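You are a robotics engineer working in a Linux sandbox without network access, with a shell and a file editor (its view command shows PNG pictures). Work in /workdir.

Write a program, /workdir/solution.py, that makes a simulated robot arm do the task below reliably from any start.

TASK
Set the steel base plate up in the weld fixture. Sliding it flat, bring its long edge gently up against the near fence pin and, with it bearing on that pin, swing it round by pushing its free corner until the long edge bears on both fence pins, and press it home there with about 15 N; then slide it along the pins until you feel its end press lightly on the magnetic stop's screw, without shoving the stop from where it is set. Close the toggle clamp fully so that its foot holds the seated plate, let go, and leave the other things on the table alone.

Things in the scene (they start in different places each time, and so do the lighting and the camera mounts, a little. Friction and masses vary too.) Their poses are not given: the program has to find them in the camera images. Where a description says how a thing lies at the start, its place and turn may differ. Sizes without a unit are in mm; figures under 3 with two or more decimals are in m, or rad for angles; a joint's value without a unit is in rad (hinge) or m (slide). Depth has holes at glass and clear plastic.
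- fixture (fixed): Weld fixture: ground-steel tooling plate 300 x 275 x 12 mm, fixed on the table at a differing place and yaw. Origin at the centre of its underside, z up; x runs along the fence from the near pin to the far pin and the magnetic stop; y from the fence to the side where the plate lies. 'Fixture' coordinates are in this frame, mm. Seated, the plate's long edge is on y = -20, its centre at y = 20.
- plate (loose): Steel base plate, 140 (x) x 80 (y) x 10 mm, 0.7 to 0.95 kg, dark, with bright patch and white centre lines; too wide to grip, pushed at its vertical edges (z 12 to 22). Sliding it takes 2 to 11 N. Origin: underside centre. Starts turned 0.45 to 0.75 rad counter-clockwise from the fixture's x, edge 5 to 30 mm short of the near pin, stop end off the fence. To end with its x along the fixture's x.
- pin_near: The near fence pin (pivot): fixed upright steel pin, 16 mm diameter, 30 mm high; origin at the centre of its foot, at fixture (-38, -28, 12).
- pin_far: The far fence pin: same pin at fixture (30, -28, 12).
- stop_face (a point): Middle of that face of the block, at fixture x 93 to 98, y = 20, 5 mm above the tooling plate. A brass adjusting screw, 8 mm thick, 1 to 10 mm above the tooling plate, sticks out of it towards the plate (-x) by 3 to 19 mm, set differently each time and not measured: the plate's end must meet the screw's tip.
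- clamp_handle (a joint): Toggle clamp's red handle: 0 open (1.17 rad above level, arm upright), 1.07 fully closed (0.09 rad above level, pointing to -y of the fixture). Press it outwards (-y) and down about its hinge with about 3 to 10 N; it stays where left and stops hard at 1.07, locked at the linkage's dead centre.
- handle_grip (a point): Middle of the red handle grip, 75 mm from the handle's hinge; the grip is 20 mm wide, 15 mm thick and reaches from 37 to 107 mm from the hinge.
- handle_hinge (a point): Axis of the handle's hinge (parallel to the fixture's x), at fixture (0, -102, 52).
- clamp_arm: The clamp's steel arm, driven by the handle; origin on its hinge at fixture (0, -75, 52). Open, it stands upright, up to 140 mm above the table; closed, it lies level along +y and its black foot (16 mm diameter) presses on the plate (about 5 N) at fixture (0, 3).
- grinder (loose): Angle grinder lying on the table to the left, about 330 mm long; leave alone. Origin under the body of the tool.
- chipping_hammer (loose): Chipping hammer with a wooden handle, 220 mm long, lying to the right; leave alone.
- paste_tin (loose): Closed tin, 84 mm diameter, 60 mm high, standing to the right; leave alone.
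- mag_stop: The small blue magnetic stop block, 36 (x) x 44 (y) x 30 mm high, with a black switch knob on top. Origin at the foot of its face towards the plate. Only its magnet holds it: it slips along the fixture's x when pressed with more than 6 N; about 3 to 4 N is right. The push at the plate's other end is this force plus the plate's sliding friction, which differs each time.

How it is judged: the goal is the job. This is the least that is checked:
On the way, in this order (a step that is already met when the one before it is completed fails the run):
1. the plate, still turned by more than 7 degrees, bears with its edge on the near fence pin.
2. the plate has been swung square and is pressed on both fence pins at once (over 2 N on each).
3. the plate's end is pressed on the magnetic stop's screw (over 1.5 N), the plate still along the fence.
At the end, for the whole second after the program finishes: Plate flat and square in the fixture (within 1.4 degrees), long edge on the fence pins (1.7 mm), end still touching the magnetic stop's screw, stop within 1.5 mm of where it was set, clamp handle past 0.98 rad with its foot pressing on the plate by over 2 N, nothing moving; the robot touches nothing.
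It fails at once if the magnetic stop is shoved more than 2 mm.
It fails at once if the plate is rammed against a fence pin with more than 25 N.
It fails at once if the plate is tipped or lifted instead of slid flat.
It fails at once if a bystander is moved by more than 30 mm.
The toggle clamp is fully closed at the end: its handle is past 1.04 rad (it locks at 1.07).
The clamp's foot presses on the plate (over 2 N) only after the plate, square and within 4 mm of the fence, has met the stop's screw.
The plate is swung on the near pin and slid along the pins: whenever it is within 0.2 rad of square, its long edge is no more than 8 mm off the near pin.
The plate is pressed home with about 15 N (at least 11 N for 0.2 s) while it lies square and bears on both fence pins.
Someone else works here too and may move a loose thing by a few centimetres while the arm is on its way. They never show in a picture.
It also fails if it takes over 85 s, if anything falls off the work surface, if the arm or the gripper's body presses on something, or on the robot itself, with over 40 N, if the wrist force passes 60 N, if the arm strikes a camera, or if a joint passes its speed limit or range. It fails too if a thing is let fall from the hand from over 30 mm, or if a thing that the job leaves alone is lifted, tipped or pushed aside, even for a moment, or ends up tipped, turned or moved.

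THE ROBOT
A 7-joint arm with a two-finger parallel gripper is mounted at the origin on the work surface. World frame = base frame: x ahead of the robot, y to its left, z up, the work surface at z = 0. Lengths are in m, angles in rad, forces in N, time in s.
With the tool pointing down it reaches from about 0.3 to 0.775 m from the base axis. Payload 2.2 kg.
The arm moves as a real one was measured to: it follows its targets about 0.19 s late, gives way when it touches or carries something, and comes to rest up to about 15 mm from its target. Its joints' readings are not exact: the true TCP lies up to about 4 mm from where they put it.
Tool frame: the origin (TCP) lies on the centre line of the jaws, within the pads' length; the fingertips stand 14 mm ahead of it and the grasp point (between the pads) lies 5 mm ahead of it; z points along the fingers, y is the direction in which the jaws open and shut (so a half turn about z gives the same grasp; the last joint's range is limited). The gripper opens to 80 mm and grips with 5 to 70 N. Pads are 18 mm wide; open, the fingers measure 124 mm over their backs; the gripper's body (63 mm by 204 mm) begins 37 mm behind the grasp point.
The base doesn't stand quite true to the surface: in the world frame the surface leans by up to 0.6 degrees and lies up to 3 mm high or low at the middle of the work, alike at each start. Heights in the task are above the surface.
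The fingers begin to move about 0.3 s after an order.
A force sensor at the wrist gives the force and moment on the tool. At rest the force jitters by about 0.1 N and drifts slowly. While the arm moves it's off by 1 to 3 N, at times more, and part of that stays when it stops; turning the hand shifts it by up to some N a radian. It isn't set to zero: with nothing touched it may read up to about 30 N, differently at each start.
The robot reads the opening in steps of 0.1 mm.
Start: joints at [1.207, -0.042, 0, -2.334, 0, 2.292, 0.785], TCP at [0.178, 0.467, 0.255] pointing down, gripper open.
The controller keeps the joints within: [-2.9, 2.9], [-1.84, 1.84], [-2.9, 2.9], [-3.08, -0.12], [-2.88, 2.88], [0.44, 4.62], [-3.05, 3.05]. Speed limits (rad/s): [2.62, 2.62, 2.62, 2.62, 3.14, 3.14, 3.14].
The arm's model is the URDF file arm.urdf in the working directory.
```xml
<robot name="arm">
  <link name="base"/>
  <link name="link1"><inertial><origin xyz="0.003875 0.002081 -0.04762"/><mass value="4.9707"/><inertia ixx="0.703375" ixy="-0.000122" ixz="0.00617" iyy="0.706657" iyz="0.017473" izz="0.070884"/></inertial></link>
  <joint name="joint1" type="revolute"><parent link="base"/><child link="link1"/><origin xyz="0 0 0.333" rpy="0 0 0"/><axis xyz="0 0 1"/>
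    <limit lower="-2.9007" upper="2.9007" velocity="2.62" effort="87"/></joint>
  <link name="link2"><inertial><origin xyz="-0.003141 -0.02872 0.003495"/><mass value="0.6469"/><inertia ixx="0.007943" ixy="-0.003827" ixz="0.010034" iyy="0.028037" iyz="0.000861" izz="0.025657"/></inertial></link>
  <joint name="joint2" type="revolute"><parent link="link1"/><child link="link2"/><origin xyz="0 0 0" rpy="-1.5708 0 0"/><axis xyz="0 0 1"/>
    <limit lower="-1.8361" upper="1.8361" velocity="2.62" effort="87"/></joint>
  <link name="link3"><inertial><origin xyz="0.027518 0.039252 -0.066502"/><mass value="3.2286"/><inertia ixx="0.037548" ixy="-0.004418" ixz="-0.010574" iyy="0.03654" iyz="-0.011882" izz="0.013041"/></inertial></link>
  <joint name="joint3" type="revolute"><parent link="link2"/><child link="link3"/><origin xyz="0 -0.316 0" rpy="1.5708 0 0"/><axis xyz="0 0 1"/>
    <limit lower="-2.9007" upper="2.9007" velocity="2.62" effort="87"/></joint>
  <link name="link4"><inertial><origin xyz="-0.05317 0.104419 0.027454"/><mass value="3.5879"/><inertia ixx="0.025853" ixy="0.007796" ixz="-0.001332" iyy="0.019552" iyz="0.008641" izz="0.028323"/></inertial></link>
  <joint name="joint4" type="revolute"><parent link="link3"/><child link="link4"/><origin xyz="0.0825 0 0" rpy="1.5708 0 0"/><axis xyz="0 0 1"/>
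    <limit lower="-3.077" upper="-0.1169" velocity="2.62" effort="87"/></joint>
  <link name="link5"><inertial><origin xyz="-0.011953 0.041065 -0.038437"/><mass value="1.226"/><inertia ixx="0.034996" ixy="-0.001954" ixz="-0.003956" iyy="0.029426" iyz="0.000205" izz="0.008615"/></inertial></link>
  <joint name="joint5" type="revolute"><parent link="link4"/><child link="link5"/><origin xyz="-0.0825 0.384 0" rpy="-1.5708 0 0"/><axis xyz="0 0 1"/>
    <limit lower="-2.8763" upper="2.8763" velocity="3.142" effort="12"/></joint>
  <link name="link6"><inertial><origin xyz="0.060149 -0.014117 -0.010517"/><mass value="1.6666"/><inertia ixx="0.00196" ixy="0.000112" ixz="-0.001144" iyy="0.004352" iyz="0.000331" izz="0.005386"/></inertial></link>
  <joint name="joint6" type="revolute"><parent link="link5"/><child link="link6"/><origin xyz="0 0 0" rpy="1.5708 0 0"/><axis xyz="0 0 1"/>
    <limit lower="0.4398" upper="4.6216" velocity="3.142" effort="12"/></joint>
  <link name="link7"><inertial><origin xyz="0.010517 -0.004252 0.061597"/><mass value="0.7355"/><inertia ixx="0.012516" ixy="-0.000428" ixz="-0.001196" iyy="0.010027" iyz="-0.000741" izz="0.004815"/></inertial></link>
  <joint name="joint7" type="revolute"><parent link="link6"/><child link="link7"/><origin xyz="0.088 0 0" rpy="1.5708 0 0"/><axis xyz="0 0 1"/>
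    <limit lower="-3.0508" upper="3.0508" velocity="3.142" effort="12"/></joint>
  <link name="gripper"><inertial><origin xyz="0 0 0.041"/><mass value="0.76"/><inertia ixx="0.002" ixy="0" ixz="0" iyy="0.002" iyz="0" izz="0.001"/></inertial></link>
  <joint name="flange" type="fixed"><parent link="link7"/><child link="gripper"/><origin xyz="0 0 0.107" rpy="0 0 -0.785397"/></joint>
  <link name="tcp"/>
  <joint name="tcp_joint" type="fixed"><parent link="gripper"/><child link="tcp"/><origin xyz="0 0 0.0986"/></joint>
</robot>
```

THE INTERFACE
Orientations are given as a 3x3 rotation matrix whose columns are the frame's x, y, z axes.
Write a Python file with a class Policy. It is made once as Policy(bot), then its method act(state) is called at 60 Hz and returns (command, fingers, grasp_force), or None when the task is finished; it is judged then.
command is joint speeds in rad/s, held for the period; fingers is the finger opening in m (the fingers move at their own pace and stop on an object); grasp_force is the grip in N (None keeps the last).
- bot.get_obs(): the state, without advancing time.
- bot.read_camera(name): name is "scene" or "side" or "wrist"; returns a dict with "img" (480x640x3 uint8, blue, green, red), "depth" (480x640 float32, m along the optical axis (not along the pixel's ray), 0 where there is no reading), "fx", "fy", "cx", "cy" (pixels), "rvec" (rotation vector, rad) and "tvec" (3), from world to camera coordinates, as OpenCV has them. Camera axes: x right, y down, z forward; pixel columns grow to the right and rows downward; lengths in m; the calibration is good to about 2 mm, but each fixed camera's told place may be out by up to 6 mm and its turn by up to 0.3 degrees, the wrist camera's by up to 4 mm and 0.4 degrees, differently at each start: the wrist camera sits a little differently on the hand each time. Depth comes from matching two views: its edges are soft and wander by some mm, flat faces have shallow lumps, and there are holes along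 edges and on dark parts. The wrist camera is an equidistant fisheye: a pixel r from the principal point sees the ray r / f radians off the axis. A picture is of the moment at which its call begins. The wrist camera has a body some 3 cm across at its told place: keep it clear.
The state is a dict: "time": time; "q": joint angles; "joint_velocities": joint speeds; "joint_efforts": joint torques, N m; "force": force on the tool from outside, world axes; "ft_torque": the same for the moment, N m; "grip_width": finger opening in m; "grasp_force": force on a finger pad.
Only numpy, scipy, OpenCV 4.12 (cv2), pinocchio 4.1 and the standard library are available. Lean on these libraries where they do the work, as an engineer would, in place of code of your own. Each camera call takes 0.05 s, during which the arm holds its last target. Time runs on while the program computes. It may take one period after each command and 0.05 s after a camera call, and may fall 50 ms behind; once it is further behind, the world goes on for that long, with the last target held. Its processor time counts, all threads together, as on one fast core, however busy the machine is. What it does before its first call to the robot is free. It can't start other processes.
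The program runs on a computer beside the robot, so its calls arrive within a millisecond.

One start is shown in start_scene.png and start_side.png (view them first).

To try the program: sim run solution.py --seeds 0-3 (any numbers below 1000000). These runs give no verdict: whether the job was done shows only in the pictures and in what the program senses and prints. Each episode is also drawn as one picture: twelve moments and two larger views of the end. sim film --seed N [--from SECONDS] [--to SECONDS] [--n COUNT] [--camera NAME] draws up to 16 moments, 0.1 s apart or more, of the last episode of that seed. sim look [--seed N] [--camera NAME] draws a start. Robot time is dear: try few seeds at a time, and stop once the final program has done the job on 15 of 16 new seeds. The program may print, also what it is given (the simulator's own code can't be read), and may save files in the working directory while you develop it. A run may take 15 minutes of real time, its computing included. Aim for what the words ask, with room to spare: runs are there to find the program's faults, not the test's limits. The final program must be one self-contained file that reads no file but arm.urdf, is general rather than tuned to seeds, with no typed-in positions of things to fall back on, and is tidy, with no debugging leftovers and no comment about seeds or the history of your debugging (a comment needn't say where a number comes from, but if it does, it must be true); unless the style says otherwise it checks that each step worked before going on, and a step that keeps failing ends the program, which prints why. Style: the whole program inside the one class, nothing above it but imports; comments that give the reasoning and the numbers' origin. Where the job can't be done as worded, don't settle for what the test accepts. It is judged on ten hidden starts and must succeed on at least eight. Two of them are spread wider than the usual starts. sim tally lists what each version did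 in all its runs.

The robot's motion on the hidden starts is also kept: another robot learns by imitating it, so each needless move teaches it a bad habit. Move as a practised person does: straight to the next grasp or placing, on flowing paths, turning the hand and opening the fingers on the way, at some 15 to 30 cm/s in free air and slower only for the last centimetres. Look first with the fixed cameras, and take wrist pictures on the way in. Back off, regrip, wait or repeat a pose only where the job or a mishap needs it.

View /workdir/start_scene.png

View /workdir/start_side.png

```bash
cd /workdir; ls -la; sim --help; sim run --help; sim look --help; sim film --help; nproc; python3 -c "import matplotlib; print(matplotlib.__version__)"
```

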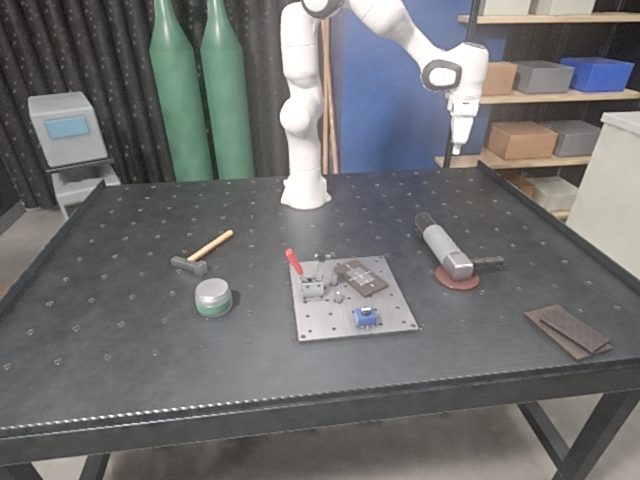

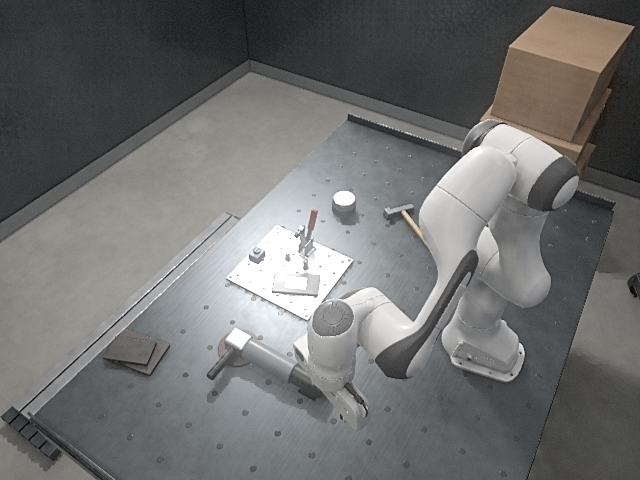

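```text
total 832
drwxr-xr-x  3 agent agent   4096 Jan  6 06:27 .
drwxr-xr-x 23 root  root    4096 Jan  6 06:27 ..
-rw-r--r--  1 agent agent   3568 Jan  1  1970 arm.urdf
drwxr-xr-x  2 agent agent   4096 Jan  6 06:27 pics
-rw-r--r--  1 agent agent 415581 Jan  1  1970 start_scene.png
-rw-r--r--  1 agent agent 416458 Jan  1  1970 start_side.png
usage: sim [-h] {run,look,film,tally} ...

positional arguments:
  {run,look,film,tally}

options:
  -h, --help            show this help message and exit
usage: sim run [-h] [--seeds SEEDS] [--film] program

positional arguments:
  program

options:
  -h, --help     show this help message and exit
  --seeds SEEDS
  --film
usage: sim look [-h] [--seed SEED] [--camera CAMERA]

options:
  -h, --help       show this help message and exit
  --seed SEED
  --camera CAMERA
usage: sim film [-h] [--seed SEED] [--from START] [--to STOP] [--n N]
                [--camera CAMERA]

options:
  -h, --help       show this help message and exit
  --seed SEED
  --from START
  --to STOP
  --n N
  --camera CAMERA
4
Traceback (most recent call last):
  File "<string>", line 1, in <module>
    import matplotlib; print(matplotlib.__version__)
    ^^^^^^^^^^^^^^^^^
ModuleNotFoundError: No module named 'matplotlib'
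```

```bash
cd /workdir; mkdir -p d; cat > cap.py <<'E'
import numpy as np, pickle, pinocchio as pin, time, os
class Policy:
    def __init__(s,bot):
        s.bot=bot; s.m=pin.buildModelFromUrdf('arm.urdf'); s.d=s.m.createData(); s.f=s.m.getFrameId('tcp')
        s.rec={}; s.log=[]; s.g=s.run()
    def fk(s,q):
        pin.framesForwardKinematics(s.m,s.d,q); return s.d.oMf[s.f].copy()
    def move(s,p,yaw,T,fing):
        M0=s.fk(s.qc); R=pin.rpy.rpyToMatrix(np.pi,0,yaw); w=pin.log3(R@M0.rotation.T); n=int(T*60)
        for i in range(1,n+1):
            u=i/n; u=u**3*(10-15*u+6*u*u)
            pd=M0.translation+(np.array(p)-M0.translation)*u; Rd=pin.exp3(w*u)@M0.rotation
            M=s.fk(s.qc); e=np.r_[pd-M.translation,pin.log3(Rd@M.rotation.T)]
            J=pin.computeFrameJacobian(s.m,s.d,s.qc,s.f,pin.LOCAL_WORLD_ALIGNED)
            dq=np.linalg.pinv(J)@e; s.qc=s.qc+dq
            yield dq*60,fing,20
    def wait(s,T,fing):
        for i in range(int(T*60)): yield np.zeros(7),fing,20
    def snap(s,k,c):
        o=s.bot.get_obs(); r=s.bot.read_camera(c); r['q']=np.array(o['q']); s.rec[k]=r
    def run(s):
        s.qc=np.array(s.st['q']); print(s.st, s.fk(s.qc))
        for c in ('scene','side','wrist'): s.snap(c,c)
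        yield from s.move([0.45,0.1,0.22],0,2.5,0.0)
        yield from s.wait(1,0.0); s.snap('w1','wrist'); s.snap('scene1','scene')
        yield from s.move([0.5,0.05,0.18],np.pi/2,2.5,0.0)
        yield from s.wait(1,0.0); s.snap('w2','wrist')
        s.rec['log']=s.log
        pickle.dump(s.rec,open('d/cap_%d.pkl'%len(os.listdir('d')),'wb'))
    def act(s,st):
        s.st=st
        r=next(s.g,None)
        s.log.append((st,s.qc.copy()))
        return r
E
sim run cap.py --seeds 0-1; ls d pics
```

```text
seed 0: ran (8.6 s)
  peaks (forces smoothed over 0.04 s; joint_speed as a share of its limit): {'wrist_N': 0.73, 'joint_speed': 0.43}
  printed:
    {'time': 0.0, 'q': array([ 1.20689036e+00, -4.14906355e-02,  1.18966706e-04, -2.33640959e+00,
           -2.38379457e-08,  2.29244458e+00,  7.85418713e-01]), 'joint_velocities': array([-0.00080408,  0.00054033, -0.0007691 ,  0.0001162 ,  0.00035834,
            0.00104676,  0.00010225]), 'joint_efforts': array([ 1.36855125e-01, -2.68384074e+01,  1.34159782e-01,  2.11397303e+01,
            4.68113879e-01,  2.38498756e+00,  2.55929624e-02]), 'force': array([ 2.29488661,  4.1508363 , -6.93606908]), 'ft_torque': array([ 0.09962215, -0.1361764 , -0.0506098 ]), 'grasp_force': 0.0, 'grip_width': 0.080509}   R =
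        0.355835     0.934548 -0.000882655
        0.934546    -0.355836   -0.0023116
     -0.00247438 -2.33391e-06    -0.999997
      p =  0.17759 0.466451  0.25374
seed 1: ran (8.6 s)
  peaks (forces smoothed over 0.04 s; joint_speed as a share of its limit): {'wrist_N': 0.72, 'joint_speed': 0.43}
  printed:
    {'time': 0.0, 'q': array([ 1.20690236e+00, -4.14796342e-02,  1.02225861e-04, -2.33642154e+00,
            3.36718511e-06,  2.29247633e+00,  7.85394986e-01]), 'joint_velocities': array([-0.00068423,  0.00084471,  0.00079458,  0.00082523,  0.00046122,
            0.00042464,  0.00033706]), 'joint_efforts': array([ 1.39802061e-01, -2.68164794e+01,  1.44701371e-01,  2.11658331e+01,
            4.87647063e-01,  2.39340944e+00,  2.52496288e-02]), 'force': array([ 0.54631451, -4.14244402, -1.79355962]), 'ft_torque': array([-0.04169702,  0.00633466, -0.04659615]), 'grasp_force': 0.0, 'grip_width': 0.080509}   R =
        0.355819     0.934554 -0.000882563
        0.934552     -0.35582  -0.00230221
     -0.00246558 -5.62821e-06    -0.999997
      p = 0.177592 0.466452 0.253733
seed 0 drawn, picture: /workdir/pics/film_2_0.png
seed 1 drawn, picture: /workdir/pics/film_2_1.png
2 run
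d:
cap_0.pkl
cap_1.pkl

pics:
film_2_0.png
film_2_1.png
```

```bash
cd /workdir; cat > v.py <<'E'
import pickle,numpy as np,cv2,pinocchio as pin
m=pin.buildModelFromUrdf('arm.urdf');d=m.createData();f=m.getFrameId('tcp')
np.set_printoptions(precision=4,suppress=True)
def fk(q):
    pin.framesForwardKinematics(m,d,q); return d.oMf[f].copy()
for i in (0,1):
    r=pickle.load(open(f'd/cap_{i}.pkl','rb'))
    rows=[]
    for k in ('scene','side','wrist','w1','w2'):
        c=r[k];R=cv2.Rodrigues(np.array(c['rvec']))[0];C=-R.T@np.ravel(c['tvec']);M=fk(c['q'])
        print(k,c['fx'],c['fy'],c['cx'],c['cy'],C,M.translation)
        if k[0]=='w':print(M.actInv(C),M.rotation.T@R.T)
        if k in('w1','w2'):
            D=cv2.applyColorMap(np.clip((c['depth']-.1)/.25*255,0,255).astype('u1'),cv2.COLORMAP_TURBO)
            rows.append(np.hstack([c['img'],D]))
    cv2.imwrite(f'pics/w{i}.png',np.vstack(rows))
    for st,qc in r['log'][::15]:
        print(round(st['time'],2),fk(qc).translation,(fk(st['q']).translation-fk(qc).translation)*1e3,st['force'],st['grip_width'])
E
python3 v.py
```

View /workdir/pics/w0.png

View /workdir/pics/film_2_1.png

```text
scene 393.28300959219246 393.28300959219246 317.8864687261581 244.88101443909727 [ 1.3273 -0.1462  0.6577] [0.1776 0.4665 0.2537]
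side 511.8864688723004 511.8864688723004 315.3635599708172 241.76070795220394 [-0.0561  0.9244  1.2143] [0.1776 0.4665 0.2537]
wrist 400.1218962181863 400.1218962181863 315.72926441402166 240.50483151431914 [0.2136 0.522  0.3315] [0.1776 0.4665 0.2537]
[ 0.0646  0.0139 -0.0779] [[-0.0006 -0.9522 -0.3055]
 [ 1.     -0.0003 -0.0009]
 [ 0.0007 -0.3055  0.9522]]
w1 400.1218962181863 400.1218962181863 315.72926441402166 240.50483151431914 [0.5095 0.0875 0.2966] [0.4439 0.0993 0.2192]
[ 0.0646  0.0139 -0.0779] [[-0.0006 -0.9522 -0.3055]
 [ 1.     -0.0003 -0.0009]
 [ 0.0007 -0.3055  0.9522]]
w2 400.1218962181863 400.1218962181863 315.72926441402166 240.50483151431914 [0.5088 0.115  0.258 ] [0.4937 0.0499 0.1808]
[ 0.0645  0.0139 -0.0779] [[-0.0006 -0.9522 -0.3056]
 [ 1.     -0.0003 -0.0009]
 [ 0.0007 -0.3056  0.9522]]
0.0 [0.1776 0.4665 0.2537] [-0.0008  0.0011  0.0001] [ 2.2949  4.1508 -6.9361] 0.080509
0.4 [0.1804 0.4627 0.2534] [-2.7931  3.7509  0.3264] [ 2.2699  4.2218 -6.6922] 0.080509
0.65 [0.1948 0.4433 0.2516] [-14.0849  19.4903  -0.3392] [ 1.4333  5.6234 -6.5265] 0.064779
0.9 [0.2244 0.4034 0.2479] [-24.1639  38.9184  -2.6659] [ 0.998   3.8896 -7.6404] 0.039897
1.15 [0.2672 0.3459 0.2426] [-31.4761  53.5306  -0.9219] [ 3.2119  4.8242 -7.0585] 0.014872
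1.4 [0.3172 0.2786 0.2364] [-34.4374  58.5352   0.9222] [ 2.6035  6.9951 -7.9382] 0.000429
1.65 [0.3666 0.2121 0.2303] [-33.8882  54.0989   1.8863] [ 3.4418  5.2121 -4.9037] 0.000429
1.9 [0.4079 0.1566 0.2252] [-31.1111  42.3057   3.7602] [ 4.355   2.846  -6.8116] 0.000429
2.15 [0.4356 0.1194 0.2218] [-27.8553  25.5334   3.6015] [ 2.1479  4.0458 -7.7781] 0.000429
2.4 [0.4481 0.1026 0.2202] [-16.9645   9.5768   1.8481] [ 3.4457  2.786  -7.9585] 0.000429
2.65 [0.45 0.1  0.22] [-7.9965 -0.0717 -0.289 ] [ 3.8127  3.0017 -7.1245] 0.000429
2.9 [0.45 0.1  0.22] [-6.1504 -0.7108 -0.8378] [ 3.3132  3.0837 -7.1222] 0.000429
3.15 [0.45 0.1  0.22] [-6.1112 -0.6932 -0.8083] [ 3.3479  3.2458 -7.4532] 0.000429
3.4 [0.45 0.1  0.22] [-6.1073 -0.6927 -0.7988] [ 3.2456  3.2967 -7.0996] 0.000429
3.65 [0.45 0.1  0.22] [-6.1051 -0.7046 -0.8011] [ 3.1668  3.3684 -7.0868] 0.000429
4.0 [0.4505 0.0995 0.2196] [-6.6208 -0.1759 -0.3897] [ 3.0032  3.4058 -7.2487] 0.000429
4.25 [0.4532 0.0968 0.2175] [-9.0354  2.4224  1.5332] [ 3.3462  2.9372 -6.6063] 0.000429
4.5 [0.4586 0.0914 0.2131] [-11.806    4.7532   3.8399] [ 3.1174  3.5379 -7.4578] 0.000429
4.75 [0.4665 0.0835 0.2068] [-13.9444   5.9662   5.6891] [ 2.3289  2.3207 -6.1308] 0.000429
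5.0 [0.4756 0.0744 0.1995] [-15.1886   7.258    6.7812] [ 3.8608  2.9711 -6.9389] 0.000429
5.25 [0.4847 0.0653 0.1922] [-15.2609   8.695    6.8391] [ 2.5141  1.6855 -6.2849] 0.000429
5.5 [0.4923 0.0577 0.1862] [-13.812    7.8562   5.7958] [ 1.0789  3.2995 -6.8778] 0.000429
5.75 [0.4974 0.0526 0.1821] [-11.2892   4.6671   4.0744] [ 2.3042  3.4173 -6.3565] 0.000429
6.0 [0.4996 0.0504 0.1803] [-8.5896  1.34    2.2097] [ 2.8852  4.9883 -6.3617] 0.000429
6.25 [0.5  0.05 0.18] [-6.7091 -0.3896  0.9143] [ 1.4133  3.9481 -7.0134] 0.000429
6.5 [0.5  0.05 0.18] [-6.3102 -0.2176  0.749 ] [ 1.6021  4.4406 -6.9485] 0.000429
6.75 [0.5  0.05 0.18] [-6.2714 -0.1418  0.7866] [ 1.8701  4.5109 -6.7105] 0.000429
7.0 [0.5  0.05 0.18] [-6.2674 -0.1394  0.7866] [ 1.6745  4.6859 -6.9853] 0.000429
scene 393.28300959219246 393.28300959219246 317.8864687261581 244.88101443909727 [ 1.3114 -0.1255  0.6579] [0.1776 0.4665 0.2537]
side 511.8864688723004 511.8864688723004 315.3635599708172 241.76070795220394 [-0.0396  0.9218  1.2102] [0.1776 0.4665 0.2537]
wrist 400.1218962181863 400.1218962181863 315.72926441402166 240.50483151431914 [0.2136 0.522  0.3315] [0.1776 0.4665 0.2537]
[ 0.0646  0.0139 -0.0779] [[-0.0006 -0.9522 -0.3056]
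 [ 1.     -0.0003 -0.0008]
 [ 0.0007 -0.3056  0.9522]]
w1 400.1218962181863 400.1218962181863 315.72926441402166 240.50483151431914 [0.5095 0.0875 0.2966] [0.4439 0.0993 0.2192]
[ 0.0646  0.0139 -0.0779] [[-0.0006 -0.9522 -0.3055]
 [ 1.     -0.0004 -0.0008]
 [ 0.0007 -0.3055  0.9522]]
w2 400.1218962181863 400.1218962181863 315.72926441402166 240.50483151431914 [0.5088 0.115  0.258 ] [0.4937 0.0499 0.1808]
[ 0.0645  0.0139 -0.0779] [[-0.0006 -0.9522 -0.3056]
 [ 1.     -0.0003 -0.0009]
 [ 0.0007 -0.3056  0.9522]]
0.0 [0.1776 0.4665 0.2537] [-0.0008  0.0011  0.0001] [ 0.5463 -4.1424 -1.7936] 0.080509
0.4 [0.1804 0.4627 0.2534] [-2.8042  3.7526  0.335 ] [ 0.7063 -4.0633 -1.69  ] 0.080509
0.65 [0.1948 0.4433 0.2516] [-14.0998  19.4977  -0.3201] [ 0.2387 -3.3528 -2.5353] 0.064779
0.9 [0.2244 0.4034 0.2479] [-24.1825  38.9354  -2.6486] [ 0.0721 -2.8476 -1.8832] 0.039897
1.15 [0.2672 0.3459 0.2426] [-31.4582  53.5152  -0.9201] [-1.9668 -4.7436 -4.2396] 0.014872
1.4 [0.3172 0.2786 0.2364] [-34.4317  58.5293   0.922 ] [ 1.8002 -2.8763 -2.7079] 0.000429
1.65 [0.3666 0.2121 0.2303] [-33.8782  54.1063   1.8987] [-1.2788 -1.2192 -2.6569] 0.000429
1.9 [0.4079 0.1566 0.2252] [-31.1113  42.3041   3.7687] [ 0.8584 -3.3854  0.4478] 0.000429
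2.15 [0.4356 0.1194 0.2218] [-27.857   25.5284   3.6053] [ 0.4332 -2.2973 -2.4566] 0.000429
2.4 [0.4481 0.1026 0.2202] [-16.9656   9.5724   1.8539] [ 0.4985 -5.3488 -0.3333] 0.000429
2.65 [0.45 0.1  0.22] [-7.9801 -0.0782 -0.2717] [ 0.1109 -3.9415 -1.265 ] 0.000429
2.9 [0.45 0.1  0.22] [-6.1632 -0.7    -0.8418] [-0.5118 -3.7875 -2.0197] 0.000429
3.15 [0.45 0.1  0.22] [-6.0994 -0.6897 -0.7853] [-0.3925 -3.819  -1.769 ] 0.000429
3.4 [0.45 0.1  0.22] [-6.1095 -0.7013 -0.7956] [-0.5141 -3.7217 -1.5607] 0.000429
3.65 [0.45 0.1  0.22] [-6.1109 -0.6856 -0.7913] [-0.5724 -3.7534 -1.9039] 0.000429
4.0 [0.4505 0.0995 0.2196] [-6.6193 -0.1774 -0.3751] [-0.4748 -3.6047 -1.8201] 0.000429
4.25 [0.4532 0.0968 0.2175] [-9.0345  2.4339  1.5431] [-0.4913 -4.3689 -2.1289] 0.000429
4.5 [0.4586 0.0914 0.2131] [-11.8089   4.7577   3.847 ] [-0.1092 -3.3491 -0.8078] 0.000429
4.75 [0.4665 0.0835 0.2068] [-13.9408   5.9746   5.6976] [ 0.562  -3.8446 -0.937 ] 0.000429
5.0 [0.4756 0.0744 0.1995] [-15.1889   7.2527   6.7908] [-0.9464 -5.008  -0.6452] 0.000429
5.25 [0.4847 0.0653 0.1922] [-15.254    8.6973   6.8571] [ 0.2364 -3.0217 -3.9662] 0.000429
5.5 [0.4923 0.0577 0.1862] [-13.8062   7.8534   5.8062] [ 0.3661 -4.8723 -1.6783] 0.000429
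5.75 [0.4974 0.0526 0.1821] [-11.2973   4.6602   4.0736] [ 0.9851 -1.9619 -2.3863] 0.000429
6.0 [0.4996 0.0504 0.1803] [-8.5752  1.3429  2.2234] [-0.2803 -4.9036 -1.3037] 0.000429
6.25 [0.5  0.05 0.18] [-6.7031 -0.3827  0.9291] [ 0.6133 -3.1786 -1.3265] 0.000429
6.5 [0.5  0.05 0.18] [-6.2983 -0.2135  0.7683] [ 0.7468 -3.7938 -1.9388] 0.000429
6.75 [0.5  0.05 0.18] [-6.2692 -0.1395  0.7964] [ 0.8802 -3.4844 -1.7876] 0.000429
7.0 [0.5  0.05 0.18] [-6.2663 -0.1394  0.7914] [ 0.8348 -3.5055 -1.842 ] 0.000429
```

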